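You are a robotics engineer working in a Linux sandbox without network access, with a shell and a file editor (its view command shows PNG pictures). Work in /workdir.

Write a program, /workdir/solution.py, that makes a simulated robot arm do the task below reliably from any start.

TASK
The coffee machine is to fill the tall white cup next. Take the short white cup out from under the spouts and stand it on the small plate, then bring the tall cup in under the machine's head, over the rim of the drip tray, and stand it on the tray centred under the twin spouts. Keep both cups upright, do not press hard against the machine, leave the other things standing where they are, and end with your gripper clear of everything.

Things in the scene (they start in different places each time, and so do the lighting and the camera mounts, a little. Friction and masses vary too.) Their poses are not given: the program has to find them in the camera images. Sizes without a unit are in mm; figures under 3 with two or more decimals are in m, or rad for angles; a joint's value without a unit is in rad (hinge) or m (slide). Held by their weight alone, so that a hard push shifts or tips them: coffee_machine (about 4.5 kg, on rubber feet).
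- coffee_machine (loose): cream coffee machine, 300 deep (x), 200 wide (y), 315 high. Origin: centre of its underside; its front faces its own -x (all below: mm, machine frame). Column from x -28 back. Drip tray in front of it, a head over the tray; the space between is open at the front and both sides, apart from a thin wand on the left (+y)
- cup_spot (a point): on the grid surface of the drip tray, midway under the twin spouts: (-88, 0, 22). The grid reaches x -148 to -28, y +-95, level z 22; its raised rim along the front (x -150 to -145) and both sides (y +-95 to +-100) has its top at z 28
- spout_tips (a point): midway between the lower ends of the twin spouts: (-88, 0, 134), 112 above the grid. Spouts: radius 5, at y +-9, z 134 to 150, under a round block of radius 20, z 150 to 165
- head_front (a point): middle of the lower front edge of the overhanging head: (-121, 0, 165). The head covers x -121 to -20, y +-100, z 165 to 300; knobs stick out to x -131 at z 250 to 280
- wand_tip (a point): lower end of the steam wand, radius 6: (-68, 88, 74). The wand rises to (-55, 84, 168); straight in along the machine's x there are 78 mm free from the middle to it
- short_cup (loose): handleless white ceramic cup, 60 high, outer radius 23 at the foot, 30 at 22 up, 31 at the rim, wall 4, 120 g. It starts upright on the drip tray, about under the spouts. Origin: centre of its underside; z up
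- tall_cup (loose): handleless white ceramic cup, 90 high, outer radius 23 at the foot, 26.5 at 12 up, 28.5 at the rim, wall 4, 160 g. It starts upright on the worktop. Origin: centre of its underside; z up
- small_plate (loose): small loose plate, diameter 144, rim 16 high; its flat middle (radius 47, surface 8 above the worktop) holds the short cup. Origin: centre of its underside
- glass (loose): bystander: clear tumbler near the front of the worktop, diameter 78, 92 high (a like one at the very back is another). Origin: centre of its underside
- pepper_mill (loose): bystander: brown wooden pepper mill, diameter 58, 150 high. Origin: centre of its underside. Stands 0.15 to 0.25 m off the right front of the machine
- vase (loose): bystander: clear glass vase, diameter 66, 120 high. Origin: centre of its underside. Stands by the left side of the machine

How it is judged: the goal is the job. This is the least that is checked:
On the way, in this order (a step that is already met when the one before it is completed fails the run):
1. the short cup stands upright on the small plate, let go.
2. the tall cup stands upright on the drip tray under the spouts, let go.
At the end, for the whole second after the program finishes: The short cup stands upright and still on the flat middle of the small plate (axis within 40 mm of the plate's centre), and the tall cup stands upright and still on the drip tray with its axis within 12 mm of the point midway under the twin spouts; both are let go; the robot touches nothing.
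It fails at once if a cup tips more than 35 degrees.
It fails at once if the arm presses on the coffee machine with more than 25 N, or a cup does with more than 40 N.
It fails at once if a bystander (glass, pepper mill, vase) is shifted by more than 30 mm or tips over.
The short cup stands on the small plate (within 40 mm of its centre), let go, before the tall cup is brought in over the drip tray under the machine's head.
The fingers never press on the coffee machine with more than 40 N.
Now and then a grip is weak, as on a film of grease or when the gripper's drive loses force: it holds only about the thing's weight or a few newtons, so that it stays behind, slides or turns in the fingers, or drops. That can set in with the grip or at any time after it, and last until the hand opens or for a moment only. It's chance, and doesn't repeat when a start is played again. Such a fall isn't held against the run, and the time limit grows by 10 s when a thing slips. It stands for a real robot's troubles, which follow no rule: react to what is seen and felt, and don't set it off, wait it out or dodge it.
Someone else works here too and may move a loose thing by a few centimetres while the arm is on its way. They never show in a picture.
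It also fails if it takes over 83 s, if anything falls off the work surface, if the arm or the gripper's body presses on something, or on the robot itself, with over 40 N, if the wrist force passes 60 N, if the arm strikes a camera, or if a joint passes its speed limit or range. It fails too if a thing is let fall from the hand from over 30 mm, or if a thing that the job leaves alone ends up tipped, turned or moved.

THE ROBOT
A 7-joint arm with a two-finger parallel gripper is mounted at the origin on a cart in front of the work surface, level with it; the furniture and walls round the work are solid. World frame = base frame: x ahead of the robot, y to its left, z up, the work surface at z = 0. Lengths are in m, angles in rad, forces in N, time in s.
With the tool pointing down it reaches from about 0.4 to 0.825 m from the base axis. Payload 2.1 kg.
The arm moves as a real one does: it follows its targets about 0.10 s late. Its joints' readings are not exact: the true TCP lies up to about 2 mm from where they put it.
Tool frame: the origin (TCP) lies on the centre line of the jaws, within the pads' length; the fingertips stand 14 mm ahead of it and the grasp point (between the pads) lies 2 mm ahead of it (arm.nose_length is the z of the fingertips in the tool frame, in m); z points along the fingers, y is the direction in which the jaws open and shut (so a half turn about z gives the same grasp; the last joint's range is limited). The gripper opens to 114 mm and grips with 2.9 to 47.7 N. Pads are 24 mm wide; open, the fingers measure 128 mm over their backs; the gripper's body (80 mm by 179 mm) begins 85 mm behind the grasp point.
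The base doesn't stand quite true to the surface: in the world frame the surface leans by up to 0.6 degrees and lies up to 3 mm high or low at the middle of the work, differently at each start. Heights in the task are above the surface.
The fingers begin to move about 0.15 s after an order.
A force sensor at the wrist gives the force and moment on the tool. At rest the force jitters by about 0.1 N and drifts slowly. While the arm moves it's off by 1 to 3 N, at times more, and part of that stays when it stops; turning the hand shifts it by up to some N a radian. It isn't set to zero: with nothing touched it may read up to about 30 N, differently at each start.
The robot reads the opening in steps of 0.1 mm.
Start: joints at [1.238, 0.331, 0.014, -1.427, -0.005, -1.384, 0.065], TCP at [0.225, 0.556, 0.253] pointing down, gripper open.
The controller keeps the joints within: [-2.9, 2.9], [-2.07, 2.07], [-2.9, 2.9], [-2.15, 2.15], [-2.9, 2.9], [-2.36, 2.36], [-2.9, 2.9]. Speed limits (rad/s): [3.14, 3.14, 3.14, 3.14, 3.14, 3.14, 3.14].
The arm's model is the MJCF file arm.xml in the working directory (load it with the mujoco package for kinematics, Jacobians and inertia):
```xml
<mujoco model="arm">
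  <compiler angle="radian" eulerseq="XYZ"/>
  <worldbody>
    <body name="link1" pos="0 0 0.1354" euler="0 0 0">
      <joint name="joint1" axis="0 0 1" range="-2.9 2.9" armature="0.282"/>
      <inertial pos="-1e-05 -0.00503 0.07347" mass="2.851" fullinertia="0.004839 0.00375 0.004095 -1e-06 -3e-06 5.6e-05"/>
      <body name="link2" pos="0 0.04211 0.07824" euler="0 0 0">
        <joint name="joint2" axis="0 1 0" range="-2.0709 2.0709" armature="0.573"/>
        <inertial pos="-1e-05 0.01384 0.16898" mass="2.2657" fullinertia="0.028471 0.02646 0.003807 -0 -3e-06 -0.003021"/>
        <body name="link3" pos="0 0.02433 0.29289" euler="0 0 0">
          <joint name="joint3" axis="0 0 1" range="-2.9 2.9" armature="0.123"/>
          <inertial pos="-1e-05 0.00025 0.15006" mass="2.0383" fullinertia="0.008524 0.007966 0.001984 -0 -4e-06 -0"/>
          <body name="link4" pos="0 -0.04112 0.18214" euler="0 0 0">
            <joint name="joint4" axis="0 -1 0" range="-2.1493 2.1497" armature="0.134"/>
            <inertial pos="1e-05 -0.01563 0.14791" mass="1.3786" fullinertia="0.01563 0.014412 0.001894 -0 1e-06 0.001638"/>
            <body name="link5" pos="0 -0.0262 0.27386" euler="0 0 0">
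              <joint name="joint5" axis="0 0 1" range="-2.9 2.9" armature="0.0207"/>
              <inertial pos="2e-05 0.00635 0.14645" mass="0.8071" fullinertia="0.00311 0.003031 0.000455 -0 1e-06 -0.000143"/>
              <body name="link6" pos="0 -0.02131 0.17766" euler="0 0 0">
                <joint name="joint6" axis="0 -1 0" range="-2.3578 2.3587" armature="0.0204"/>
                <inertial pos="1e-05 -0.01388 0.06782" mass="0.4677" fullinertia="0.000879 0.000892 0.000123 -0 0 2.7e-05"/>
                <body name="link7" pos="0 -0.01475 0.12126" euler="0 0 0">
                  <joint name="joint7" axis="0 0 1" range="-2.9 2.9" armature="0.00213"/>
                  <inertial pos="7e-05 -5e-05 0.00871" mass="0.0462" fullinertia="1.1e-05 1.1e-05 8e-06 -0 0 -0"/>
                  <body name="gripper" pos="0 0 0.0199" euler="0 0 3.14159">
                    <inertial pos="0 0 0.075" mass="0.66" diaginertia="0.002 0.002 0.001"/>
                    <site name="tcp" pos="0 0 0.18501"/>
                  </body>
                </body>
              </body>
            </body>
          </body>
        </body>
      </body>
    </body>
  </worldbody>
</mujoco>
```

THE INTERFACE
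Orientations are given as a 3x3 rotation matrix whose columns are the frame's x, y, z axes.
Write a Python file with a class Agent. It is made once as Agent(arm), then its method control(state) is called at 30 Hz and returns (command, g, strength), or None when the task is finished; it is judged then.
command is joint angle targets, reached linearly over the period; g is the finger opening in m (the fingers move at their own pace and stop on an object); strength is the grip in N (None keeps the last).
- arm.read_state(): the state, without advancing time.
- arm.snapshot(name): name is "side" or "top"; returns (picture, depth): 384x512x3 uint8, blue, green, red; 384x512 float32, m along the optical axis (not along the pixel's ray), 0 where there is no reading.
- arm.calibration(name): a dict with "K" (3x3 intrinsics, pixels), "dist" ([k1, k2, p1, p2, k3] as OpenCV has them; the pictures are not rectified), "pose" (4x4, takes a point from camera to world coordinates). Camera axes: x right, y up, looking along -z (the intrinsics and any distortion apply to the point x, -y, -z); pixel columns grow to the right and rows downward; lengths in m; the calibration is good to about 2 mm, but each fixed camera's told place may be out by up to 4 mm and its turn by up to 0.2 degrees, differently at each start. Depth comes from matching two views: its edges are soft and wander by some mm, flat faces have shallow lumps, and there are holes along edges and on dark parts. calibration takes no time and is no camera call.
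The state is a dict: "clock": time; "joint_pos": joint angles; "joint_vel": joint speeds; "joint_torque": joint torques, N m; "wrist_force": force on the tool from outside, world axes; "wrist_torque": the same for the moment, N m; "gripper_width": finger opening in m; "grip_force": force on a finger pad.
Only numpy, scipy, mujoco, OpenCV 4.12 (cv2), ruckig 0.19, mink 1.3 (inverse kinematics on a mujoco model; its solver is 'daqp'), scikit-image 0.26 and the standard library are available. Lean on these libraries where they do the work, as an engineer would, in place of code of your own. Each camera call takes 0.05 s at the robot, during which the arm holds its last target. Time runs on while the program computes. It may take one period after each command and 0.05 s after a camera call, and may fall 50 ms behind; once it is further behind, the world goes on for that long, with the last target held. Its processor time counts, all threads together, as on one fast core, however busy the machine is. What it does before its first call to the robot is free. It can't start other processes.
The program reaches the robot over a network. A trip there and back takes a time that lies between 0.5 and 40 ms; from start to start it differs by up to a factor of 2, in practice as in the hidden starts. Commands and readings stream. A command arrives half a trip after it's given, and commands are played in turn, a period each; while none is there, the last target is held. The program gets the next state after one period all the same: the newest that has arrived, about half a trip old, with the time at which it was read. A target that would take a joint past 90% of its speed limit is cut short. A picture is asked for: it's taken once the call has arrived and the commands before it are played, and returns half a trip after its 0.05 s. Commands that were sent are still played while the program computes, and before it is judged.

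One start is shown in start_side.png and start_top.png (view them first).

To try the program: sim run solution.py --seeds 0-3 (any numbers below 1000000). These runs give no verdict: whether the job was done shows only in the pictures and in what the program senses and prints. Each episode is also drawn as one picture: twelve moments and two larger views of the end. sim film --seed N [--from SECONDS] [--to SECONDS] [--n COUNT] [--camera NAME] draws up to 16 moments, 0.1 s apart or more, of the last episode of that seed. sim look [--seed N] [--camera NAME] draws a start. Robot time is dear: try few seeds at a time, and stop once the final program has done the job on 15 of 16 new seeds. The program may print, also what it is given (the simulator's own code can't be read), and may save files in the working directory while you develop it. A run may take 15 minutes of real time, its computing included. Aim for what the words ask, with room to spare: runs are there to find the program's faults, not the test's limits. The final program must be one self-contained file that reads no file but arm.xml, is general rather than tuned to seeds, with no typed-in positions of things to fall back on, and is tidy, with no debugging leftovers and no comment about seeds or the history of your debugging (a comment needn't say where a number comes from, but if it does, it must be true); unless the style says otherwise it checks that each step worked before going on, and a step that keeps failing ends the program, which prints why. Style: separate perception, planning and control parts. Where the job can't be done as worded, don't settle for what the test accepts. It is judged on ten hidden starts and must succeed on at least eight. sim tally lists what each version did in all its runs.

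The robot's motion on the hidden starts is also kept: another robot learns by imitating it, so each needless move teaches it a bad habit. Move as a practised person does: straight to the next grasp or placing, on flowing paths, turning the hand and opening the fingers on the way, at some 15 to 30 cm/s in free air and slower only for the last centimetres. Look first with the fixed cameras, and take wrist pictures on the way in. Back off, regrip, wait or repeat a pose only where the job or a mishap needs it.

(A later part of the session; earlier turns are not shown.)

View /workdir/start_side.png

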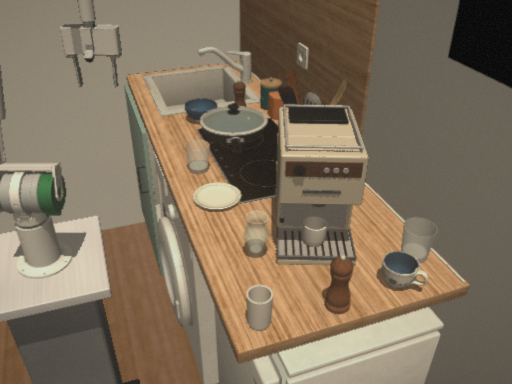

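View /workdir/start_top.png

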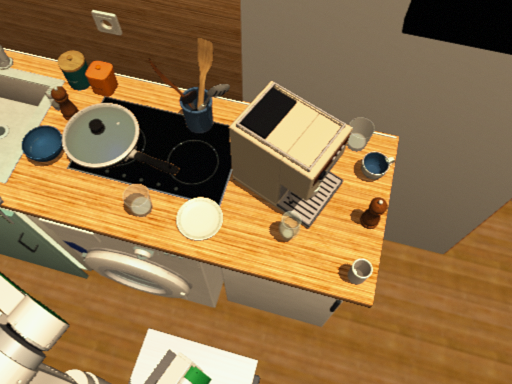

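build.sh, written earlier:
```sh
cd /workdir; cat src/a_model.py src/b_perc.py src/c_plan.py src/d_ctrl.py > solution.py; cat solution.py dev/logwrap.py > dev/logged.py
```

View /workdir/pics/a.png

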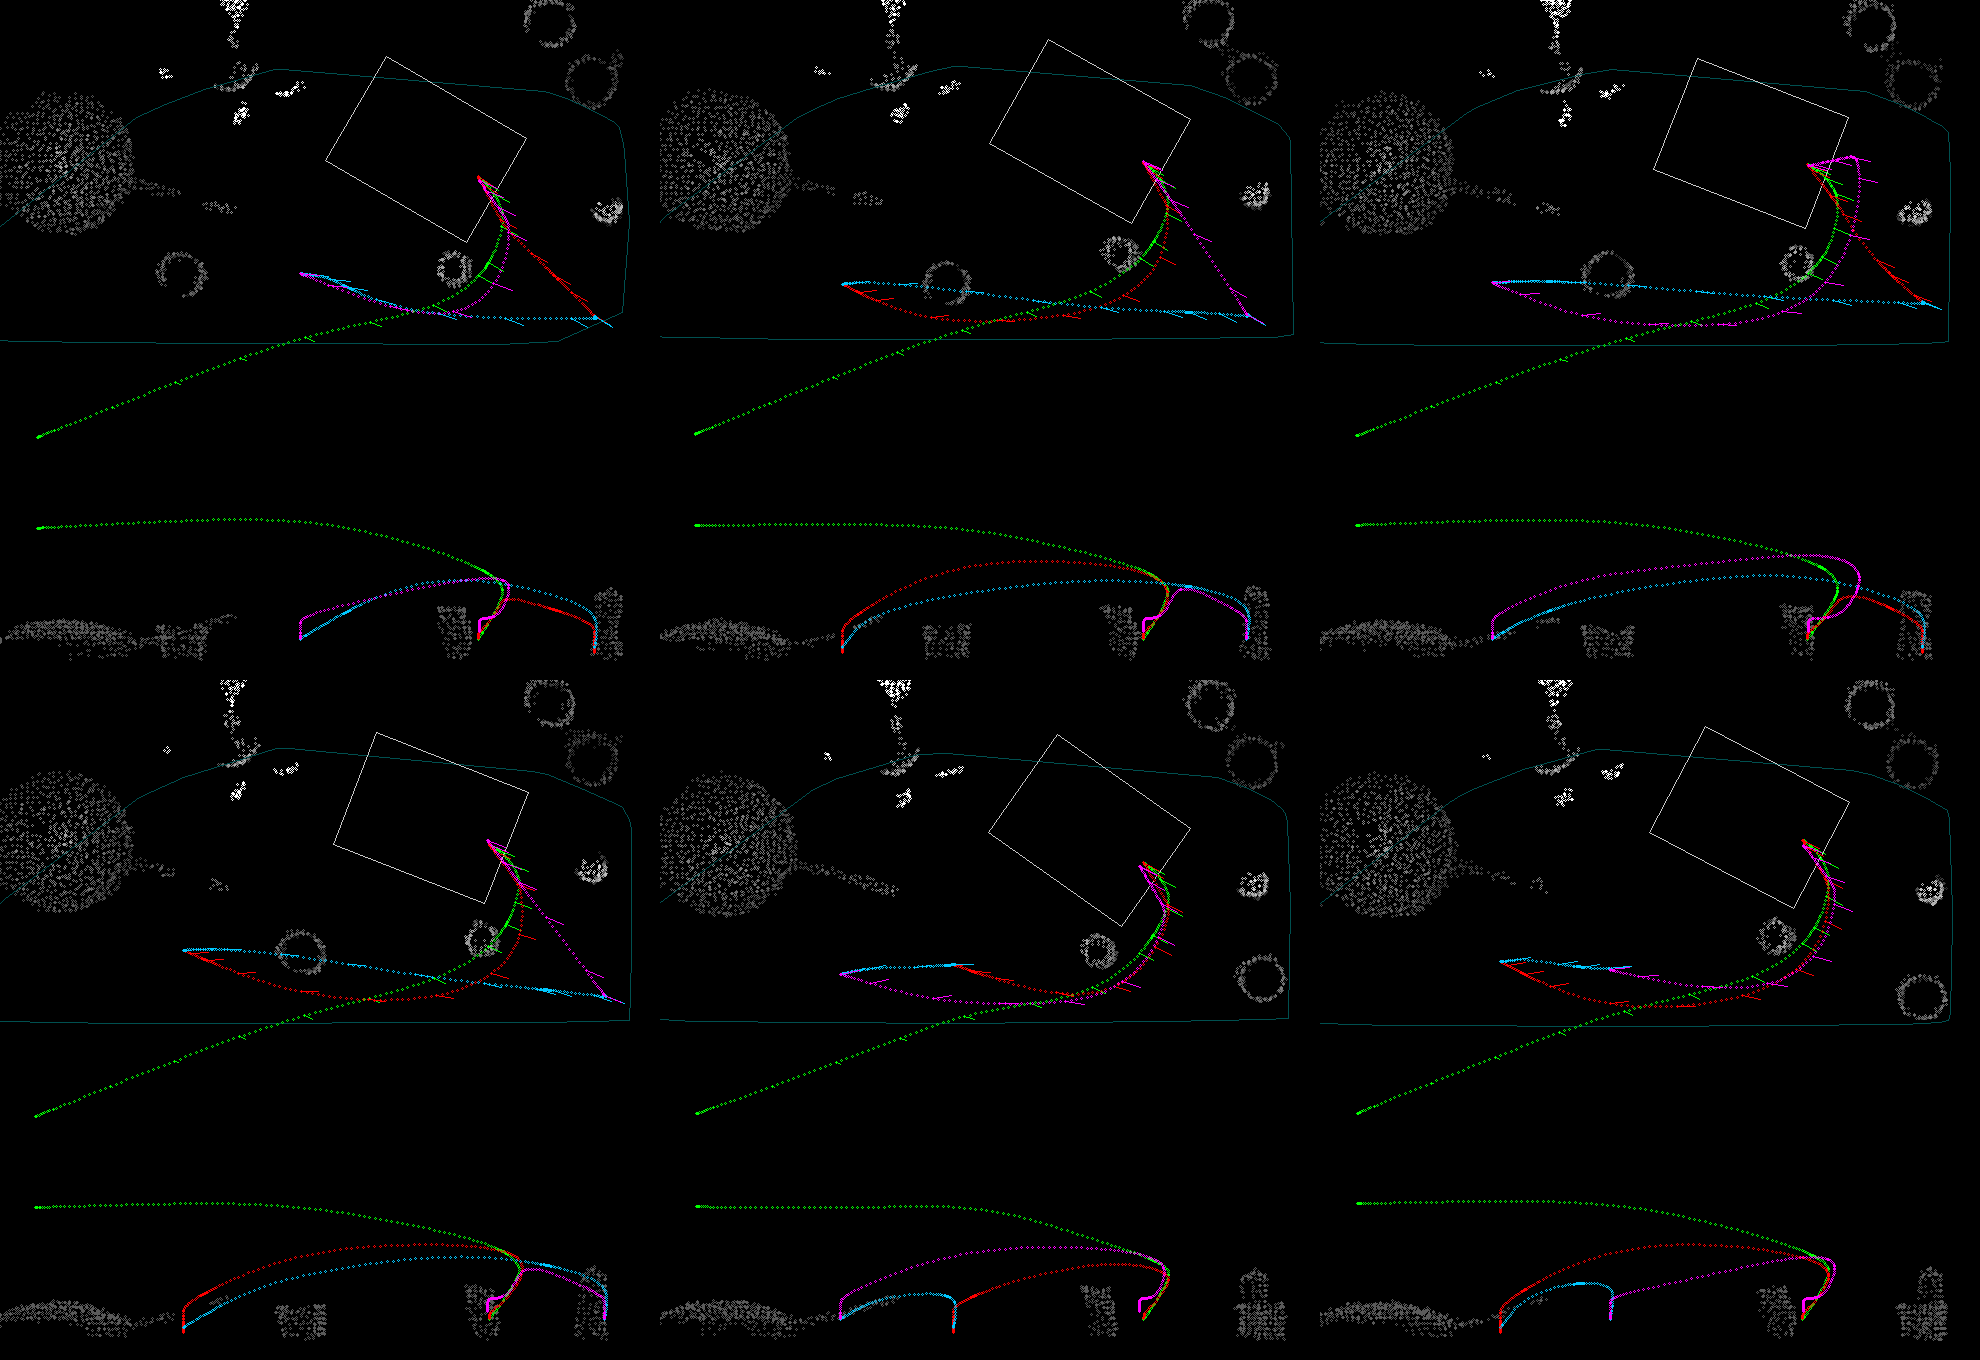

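```bash
cd /workdir; cat > dev/ed.py <<'E'
def sub(s,a,b):
    assert s.count(a)==1,(s.count(a),a); return s.replace(a,b)
def between(s,a,b,new):
    i=s.index(a);j=s.index(b,i);return s[:i]+new+s[j:]
E
PYTHONPATH=dev python - <<'E'
from ed import *
s=open('src/c_plan.py').read()
s=sub(s,"WRIST_REACH = (0.485, 0.87) ","WRIST_REACH = (0.478, 0.87) ")
s=sub(s,"def gaps(self, centres, radii, hand):","def gaps(self, centres, radii, ignore):")
s=sub(s,"for cup, foot in scene.cups.items() if cup is not hand.cup]\n        for foot","for cup, foot in scene.cups.items() if cup is not ignore]\n        for foot")
s=sub(s,"def strain(self, poses, hand):","def strain(self, poses, hand, ignore=None):")
s=sub(s,"self.gaps(centres, radii, hand):","self.gaps(centres, radii, hand.cup or ignore):")
s=sub(s,"strain, _, gaps = self.strain(poses, Hand())","strain, _, gaps = self.strain(poses, Hand(), ignore=hand.cup)")
s=sub(s,"(gaps < 8 * MM)","(gaps < 4 * MM)")
s=sub(s,"distance_upper_bound=ROOM + 0.02)","distance_upper_bound=ROOM + 0.025)")
s=sub(s,"yield near, distance - radii[near], (centres[near] - scene.clutter_tree.data[index]) / distance[:, None]","away = (centres[near] - scene.clutter_tree.data[index]) / distance[:, None]\n        yield near, distance - radii[near] - CLOUD_ERROR, away")
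s=sub(s,"WRIST_REACH = (0.478","CLOUD_ERROR = 5 * MM                # extra berth for things known only as a point cloud\nWRIST_REACH = (0.478")
s=sub(s,"best, best_gap = None, -3 * MM","best, best_gap = None, -CLOUD_ERROR")
s=sub(s,"            if best_gap > 4 * MM:","            if best_gap > 2 * MM:")
s=sub(s,"[2].min() > 2 * MM","[2].min() > 0")
s=sub(s,"costs += 0.06 * np","costs += 0.04 * np")
s=sub(s,"range(-48, 73, 12)","range(-48, 73, 4)")
s=sub(s,"(36, 39, 42)","(38, 41)")
s=sub(s,'''        return cls(foot + cup.outline()[8:])''','''        return cls(foot + np.vstack([cup.outline()[8:], ring(spread, cup.height, 8 if spread else 0)]))''')
s=sub(s,"def cup(cls, cup, foot):","def cup(cls, cup, foot, spread=0.0):")
s=sub(s,"np.vstack([cup.outline()[8:], ring(spread, cup.height, 8 if spread else 0)]))","np.vstack([ring(cup.radii[-1] + spread, z, 8) for z in (cup.height / 2, cup.height)]))")
open('src/c_plan.py','w').write(s)
s=open('src/d_ctrl.py').read()
s=sub(s,"np.linalg.norm((self.measured_pose() - end)[:2]) > 0.03:","np.linalg.norm((self.pose - end)[:2]) > 0.035:")
s=sub(s,'''        for _ in range(3):
            watch = Watch.cup(cup, self.scene.cups[cup])
            head = self.way_out()
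            if not self.planner.in_sight(watch, self.command, self.pose, self.hand) or _ > 0:
''','''        for spread in (0.0, 0.04, 0.09):
            watch = Watch.cup(cup, self.scene.cups[cup], spread)
            if not self.planner.in_sight(watch, self.command, self.pose, self.hand):
                head = self.way_out()
''')
s=sub(s,'''            goal = hand.pose_for(self.destination(cup), *self.pose[3:])
''','''            hand.foot[1] = self.sideways_error(cup)
            goal = hand.pose_for(self.destination(cup), *self.pose[3:])
''')
s=sub(s,'''    def check_held_cup(''','''    def sideways_error(self, cup):
        """How far the cameras see a cup beside the middle of the jaws that last let go of it."""
        pose = self.released_at.get(cup, self.pose)
        return np.clip(((self.scene.cups[cup] - pose[:3]) @ yaw_matrix(pose[3]))[1], -10 * MM, 10 * MM)

    def check_held_cup(''')
s=sub(s,'''            foot = self.hand.foot_at(self.measured_pose())
            self.scene.cups''','''            self.released_at[self.hand.cup] = self.measured_pose()
            foot = self.hand.foot_at(self.measured_pose())
            self.scene.cups''')
s=sub(s,"        self.unseen = set() ","        self.released_at = {}       # the hand pose at which each cup was last let go\n        self.unseen = set() ")
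open('src/d_ctrl.py','w').write(s)
s=open('dev/t_plan.py').read()
s=s.replace("pl.gaps(c,r,hand)","pl.gaps(c,r,hand.cup)");open('dev/t_plan.py','w').write(s)
E
cat > dev/logwrap.py <<'E'


import pickle as _pk, os as _os, time as _t, json as _js
_Base = Agent
class Agent(_Base):
    def __init__(s, arm):
        s._faults = _js.load(open('/workdir/dev/faults.json'))
        super().__init__(arm); s._log = []; s._shots = []; s._sag = False; s._open = 0; s._t = None; s._gap = {}
    def pictures(s):
        r = super().pictures(); s._shots.append((s.state, r[0])); return r
    def look(s, *a, **k):
        sc = s.scene; old = (sc.machine.place.copy(), sc.plate.copy(), sc.cups[SHORT].copy(), sc.cups[TALL].copy())
        r = super().look(*a, **k); f = lambda v: np.round(v * 1e3).astype(int)
        print('%.1f look' % s.state['clock'], sorted(c.name[0] for c in r), 'dM', f(sc.machine.place - old[0]), 'dP', f(sc.plate - old[1])[:2], 'dS', f(sc.cups[SHORT] - old[2])[:2], 'dT', f(sc.cups[TALL] - old[3])[:2])
        return r
    def check_held_cup(s):
        super().check_held_cup(); print('     held', np.round(s.hand.foot[:2] * 1e3, 1))
    def control(s, st):
        real = st; cup = s.hand.cup
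        if cup is None: s._sag = False; s._t = None
        elif s._t is None: s._t = st['clock']
        if cup and s._faults and s._faults[0][0] == cup.name[0] and st['clock'] - s._t >= s._faults[0][1]:
            _, _, kind, *n = s._faults.pop(0); print('%.1f INJECT' % st['clock'], kind, np.round(s.pose[:3], 3))
            if kind == 'sag': s._sag = True
            if kind == 'open': s._open = n[0]
            if kind == 'off': s._off = np.array(n); o = s.destination; s.hand.foot[:2] += s._off
        if s._sag: st = dict(st, grip_force=5.0)
        try: r = super().control(st)
        except Exception:
            import traceback; print(traceback.format_exc()); r = None
        if s._open and r is not None: s._open -= 1; r = (r[0], 0.064, r[2])
        s._log.append((real, None if s.pose is None else s.pose.copy(), s.robot.pose(st['joint_pos']), s.finger_target, s.hand.cup and s.hand.cup.name))
        if r is None:
            s.summary(); name = '/workdir/logs/%d.pkl' % (_t.time() * 1e3 % 1e9); print('log', name)
            _pk.dump((s._log, s._shots, {n: s.arm.calibration(n) for n in ('side', 'top')}), open(name, 'wb'))
        return r
    def summary(s):
        sc = s.scene; out = 'miss short %.0f tall %s' % (np.linalg.norm((sc.cups[SHORT] - sc.plate)[:2]) * 1e3, np.round((sc.machine.local(sc.cups[TALL]) - Machine.CUP_SPOT)[:2] * 1e3, 1))
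        for h in ('short cup', 'tall cup'):
            w = [(x[0]['gripper_width'] * 1e3, x[0]['grip_force']) for x in s._log if x[4] == h]
            if w: w = np.array(w); out += ' | %s w %.1f..%.1f gf %.1f..%.1f' % (h[0], w[:, 0].min(), w[:, 0].max(), w[:, 1].min(), w[:, 1].max())
        print(out)
E
sh build.sh; OMP_NUM_THREADS=1 python dev/t_plan.py | cut -c1-122 | awk '/seed (4|5|6|9)$/{p=1;print;next}/seed/{p=0}p'; echo '[["s",0.15,"sag"],["s",2.0,"sag"],["t",0.1,"sag"],["t",1.6,"sag"]]' > dev/faults.json; sim run dev/logged.py --seeds 4-6
```

```text
seed 4
  reach  cpu 0.10+0.04 T 5.6 len 1.08 gap 8 mach/clut [19, 8] zmax 0.25 look@(0.2, 0.18) hd/pitch [ 0. 44.] qv 1.2 q4 -2.0
     tight [ 0.6  -0.33  0.16] [ 0.59 -0.35  0.14] [ 0.68 -0.19  0.06  1.2   0.77]
  carry  cpu 0.01+0.02 T 4.2 len 0.44 gap 14 mach/clut [0, 14] zmax 0.15 look@(0.1, 0.09) hd/pitch [ 0. 44.] qv 0.5 q4 -1.
     rest [0, 0, 8, 36, 52, 65, 79, 82, 44, 39, 60, 46, 24, 2, 0]
  reach  cpu 0.06+0.03 T 4.4 len 0.81 gap 10 mach/clut [38, 10] zmax 0.17 look@(0.09, 0.09) hd/pitch [20. 41.] qv 0.6 q4 -
  carry  cpu 0.03+0.09 T 5.9 len 0.99 gap 6 mach/clut [-9, 22] zmax 0.21 look@None hd/pitch [ 7. 41.] qv 0.7 q4 -2.01 q5 0
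     rest [0, 0, 0, 39, 82, 72, 100, 44, 20, 0, 60, 28, 56, 28, 39, 82, 120, 184, 181, 120, 200, 200, 184, 189]
seed 5
  reach  cpu 0.06+0.05 T 5.2 len 1.04 gap 14 mach/clut [22, 15] zmax 0.26 look@(0.18, 0.17) hd/pitch [ 0. 44.] qv 1.1 q4 -
  carry  cpu 0.01+0.02 T 3.7 len 0.36 gap 16 mach/clut [0, 16] zmax 0.13 look@(0.1, 0.09) hd/pitch [ 0. 44.] qv 0.4 q4 -1.
     rest [0, 0, 13, 44, 20, 0, 20, 44, 56, 38, 10, 0, 0]
  reach  cpu 0.05+0.03 T 4.4 len 0.81 gap 17 mach/clut [31, 8] zmax 0.17 look@(0.09, 0.09) hd/pitch [28. 38.] qv 0.6 q4 -2
     tight [0.57 0.23 0.11] [0.59 0.23 0.1 ] [0.5  0.32 0.06 1.45 0.66]
  carry  cpu 0.03+0.09 T 5.3 len 0.84 gap 9 mach/clut [-9, 8] zmax 0.20 look@None hd/pitch [ 0. 38.] qv 0.7 q4 -2.00 q5 0.
     tight [0.57 0.23 0.11] [0.59 0.23 0.1 ] [ 0.64 -0.19  0.07  0.96  0.66]
     rest [0, 0, 0, 20, 63, 107, 100, 223, 20, 140, 80, 28, 19, 20, 39, 28, 44, 72, 84, 99, 116]
seed 6
  reach  cpu 0.06+0.04 T 5.3 len 1.07 gap 14 mach/clut [17, 16] zmax 0.25 look@(0.19, 0.17) hd/pitch [ 0. 48.] qv 1.1 q4 -
  carry  cpu 0.01+0.09 T 5.5 len 0.88 gap 16 mach/clut [0, 19] zmax 0.19 look@(0.09, 0.07) hd/pitch [12. 48.] qv 0.7 q4 -2
     rest [0, 0, 15, 50, 63, 28, 39, 28, 39, 28, 19, 20, 28, 82, 120, 107, 64, 42, 34, 17, 0, 0]
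  reach  cpu 0.06+0.04 T 4.3 len 0.80 gap 18 mach/clut [99, 22] zmax 0.17 look@(0.14, 0.12) hd/pitch [ 0. 41.] qv 0.6 q4 -
  carry  cpu 0.03+0.02 T 3.7 len 0.39 gap 9 mach/clut [-9, 16] zmax 0.14 look@None hd/pitch [ 0. 41.] qv 0.4 q4 -1.37 q5 0
     rest [0, 0, 0, 0, 0, 20, 59, 101, 107, 126, 152, 170, 178]
seed 9
  reach  cpu 0.07+0.04 T 5.3 len 1.07 gap 14 mach/clut [16, 24] zmax 0.25 look@(0.21, 0.18) hd/pitch [ 7. 40.] qv 1.2 q4 -
  carry  cpu 0.02+0.02 T 3.6 len 0.37 gap 13 mach/clut [0, 18] zmax 0.14 look@(0.11, 0.1) hd/pitch [ 8. 40.] qv 0.4 q4 -1.
     rest [0, 0, 12, 49, 88, 63, 44, 63, 56, 33, 7, 0, 0]
  reach  cpu 0.06+0.03 T 4.4 len 0.79 gap 11 mach/clut [64, 11] zmax 0.17 look@(0.11, 0.11) hd/pitch [24. 38.] qv 0.6 q4 -
  carry  cpu 0.03+0.12 T 5.6 len 0.91 gap 8 mach/clut [-9, 15] zmax 0.21 look@None hd/pitch [ 7. 38.] qv 0.6 q4 -2.00 q5 0
     rest [0, 0, 0, 20, 82, 121, 101, 44, 20, 20, 80, 20, 56, 44, 80, 101, 141, 161, 180, 200, 203, 256]
seed 4: ran (44.63 s, 0.64 s of it while the program computed)
  peaks (forces smoothed over 0.04 s; joint_speed as a share of its limit): {'wrist_N': 5.33, 'joint_speed': 0.41}
  printed:
    4.1 look ['s', 't'] dM [ 0 -1 -1] dP [0 0] dS [ 0 -1] dT [ 1 -1]
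    6.9 INJECT sag [ 0.676 -0.191  0.064]
    At 6.9 s the grip on the short cup is failing.
    10.4 INJECT sag [ 0.502 -0.329  0.129]
    At 10.5 s the grip on the short cup is failing.
    14.3 look ['t'] dM [-1  1 -9] dP [0 0] dS [0 0] dT [ 3 -3]
    15.6 look ['s', 't'] dM [1 0 3] dP [4 0] dS [-4 -1] dT [-4  3]
    16.4 look ['s', 't'] dM [0 0 0] dP [0 0] dS [1 2] dT [ 3 -4]
    19.0 look ['t'] dM [-1  0  0] dP [-4 -4] dS [0 0] dT [-1 -1]
         held [1.6 4. ]
    24.3 look ['s', 't'] dM [0 0 9] dP [0 8] dS [-1 -1] dT [ 2 -1]
    26.2 INJECT sag [0.479 0.328 0.061]
    At 26.2 s the grip on the tall cup is failing.
    29.3 INJECT sag [0.411 0.061 0.202]
    At 29.5 s the grip on the tall cup is failing.
    33.5 look ['s', 't'] dM [ -1  -1 -13] dP [ 0 -4] dS [ 0 -1] dT [0 2]
    33.7 look ['s', 't'] dM [0 0 0] dP [0 0] dS [-1  1] dT [-3  0]
    38.7 look ['s'] dM [ 1 -1 11] dP [0 0] dS [1 0] dT [0 0]
         held [2.4 4.2]
    43.2 look ['s', 't'] dM [ 0  1 -7] dP [0 0] dS [0 0] dT [ 1 -2]
    miss short 5 tall [-1.8 -2.7] | s w 59.5..60.1 gf 21.8..39.8 | t w 55.1..55.4 gf 21.9..39.8
    log /workdir/logs/227045865.pkl
seed 5: ran (42.49 s, 0.94 s of it while the program computed)
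  peaks (forces smoothed over 0.04 s; joint_speed as a share of its limit): {'wrist_N': 4.93, 'joint_speed': 0.39}
  printed:
    4.1 look ['s', 't'] dM [-1  0  1] dP [4 0] dS [-1  0] dT [0 0]
    6.5 INJECT sag [ 0.644 -0.199  0.064]
    At 6.5 s the grip on the short cup is failing.
    At 9.8 s the grip on the short cup is failing.
    10.1 INJECT sag [ 0.48  -0.327  0.099]
    13.2 look ['s', 't'] dM [0 0 5] dP [ 0 -4] dS [1 3] dT [-1  0]
    13.5 look ['s', 't'] dM [ 0  0 -7] dP [0 0] dS [1 0] dT [0 0]
    16.4 look ['t'] dM [ 0  0 -1] dP [0 0] dS [0 0] dT [1 1]
         held [-0.1  2.3]
    21.6 look ['s', 't'] dM [ 0 -1 -1] dP [0 4] dS [ 1 -1] dT [ 1 -1]
    23.6 INJECT sag [0.503 0.324 0.061]
    At 23.6 s the grip on the tall cup is failing.
    27.6 INJECT sag [0.417 0.043 0.194]
    At 27.8 s the grip on the tall cup is failing.
    32.1 look ['s', 't'] dM [ 0  1 -1] dP [0 0] dS [0 0] dT [-2  0]
    32.3 look ['s', 't'] dM [ 0  0 -2] dP [ 0 -4] dS [-1  0] dT [ 1 -2]
    36.9 look ['s'] dM [0 0 8] dP [0 4] dS [ 0 -1] dT [0 0]
         held [-1.9  1.9]
    41.0 look ['s', 't'] dM [ 0  1 -3] dP [0 0] dS [ 3 -1] dT [3 0]
    miss short 8 tall [ 2.2 -4.7] | s w 60.8..61.8 gf 15.3..40.3 | t w 55.4..56.1 gf 21.9..40.0
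    log /workdir/logs/227043941.pkl
seed 6: ran (47.12 s, 0.41 s of it while the program computed)
  peaks (forces smoothed over 0.04 s; joint_speed as a share of its limit): {'wrist_N': 5.28, 'joint_speed': 0.38}
  printed:
    4.0 look ['s', 't'] dM [-1 -2  5] dP [0 0] dS [0 0] dT [-2  0]
    6.5 INJECT sag [ 0.675 -0.195  0.064]
    At 6.5 s the grip on the short cup is failing.
    10.1 INJECT sag [ 0.43  -0.121  0.188]
    At 10.2 s the grip on the short cup is failing.
    14.1 look ['s', 't'] dM [ 1  1 -3] dP [0 0] dS [2 2] dT [0 0]
    15.1 look ['s', 't'] dM [ 0  0 -6] dP [0 0] dS [0 0] dT [1 0]
    19.1 look ['t'] dM [0 0 0] dP [-4  0] dS [0 0] dT [0 0]
         held [-3.4 -5.8]
    24.1 look ['s', 't'] dM [0 0 4] dP [ 4 -4] dS [1 1] dT [0 0]
    26.2 INJECT sag [ 0.423 -0.387  0.061]
    At 26.2 s the grip on the tall cup is failing.
    At 27.8 s the grip on the tall cup is failing.
    At 30.3 s the grip on the tall cup is failing.
    34.3 INJECT sag [ 0.583 -0.266  0.143]
    At 34.3 s the grip on the tall cup is failing.
    38.0 look ['s', 't'] dM [ 1  0 -5] dP [0 4] dS [-1  1] dT [3 3]
    38.3 look ['s', 't'] dM [-1  0  5] dP [0 0] dS [2 1] dT [0 1]
    41.3 look ['s'] dM [ 0 -1 10] dP [0 0] dS [-1 -1] dT [0 0]
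         held [-1.  -0.5]
    45.8 look ['s', 't'] dM [  0   0 -10] dP [0 0] dS [-1  0] dT [-3 -2]
    miss short 5 tall [-3.5 -0.9] | s w 61.0..61.6 gf 21.9..39.9 | t w 53.8..55.2 gf 5.1..40.0
    log /workdir/logs/227092886.pkl
seed 4 drawn, picture: /workdir/pics/film_23_4.png
seed 5 drawn, picture: /workdir/pics/film_23_5.png
seed 6 drawn, picture: /workdir/pics/film_23_6.png
3 run
```

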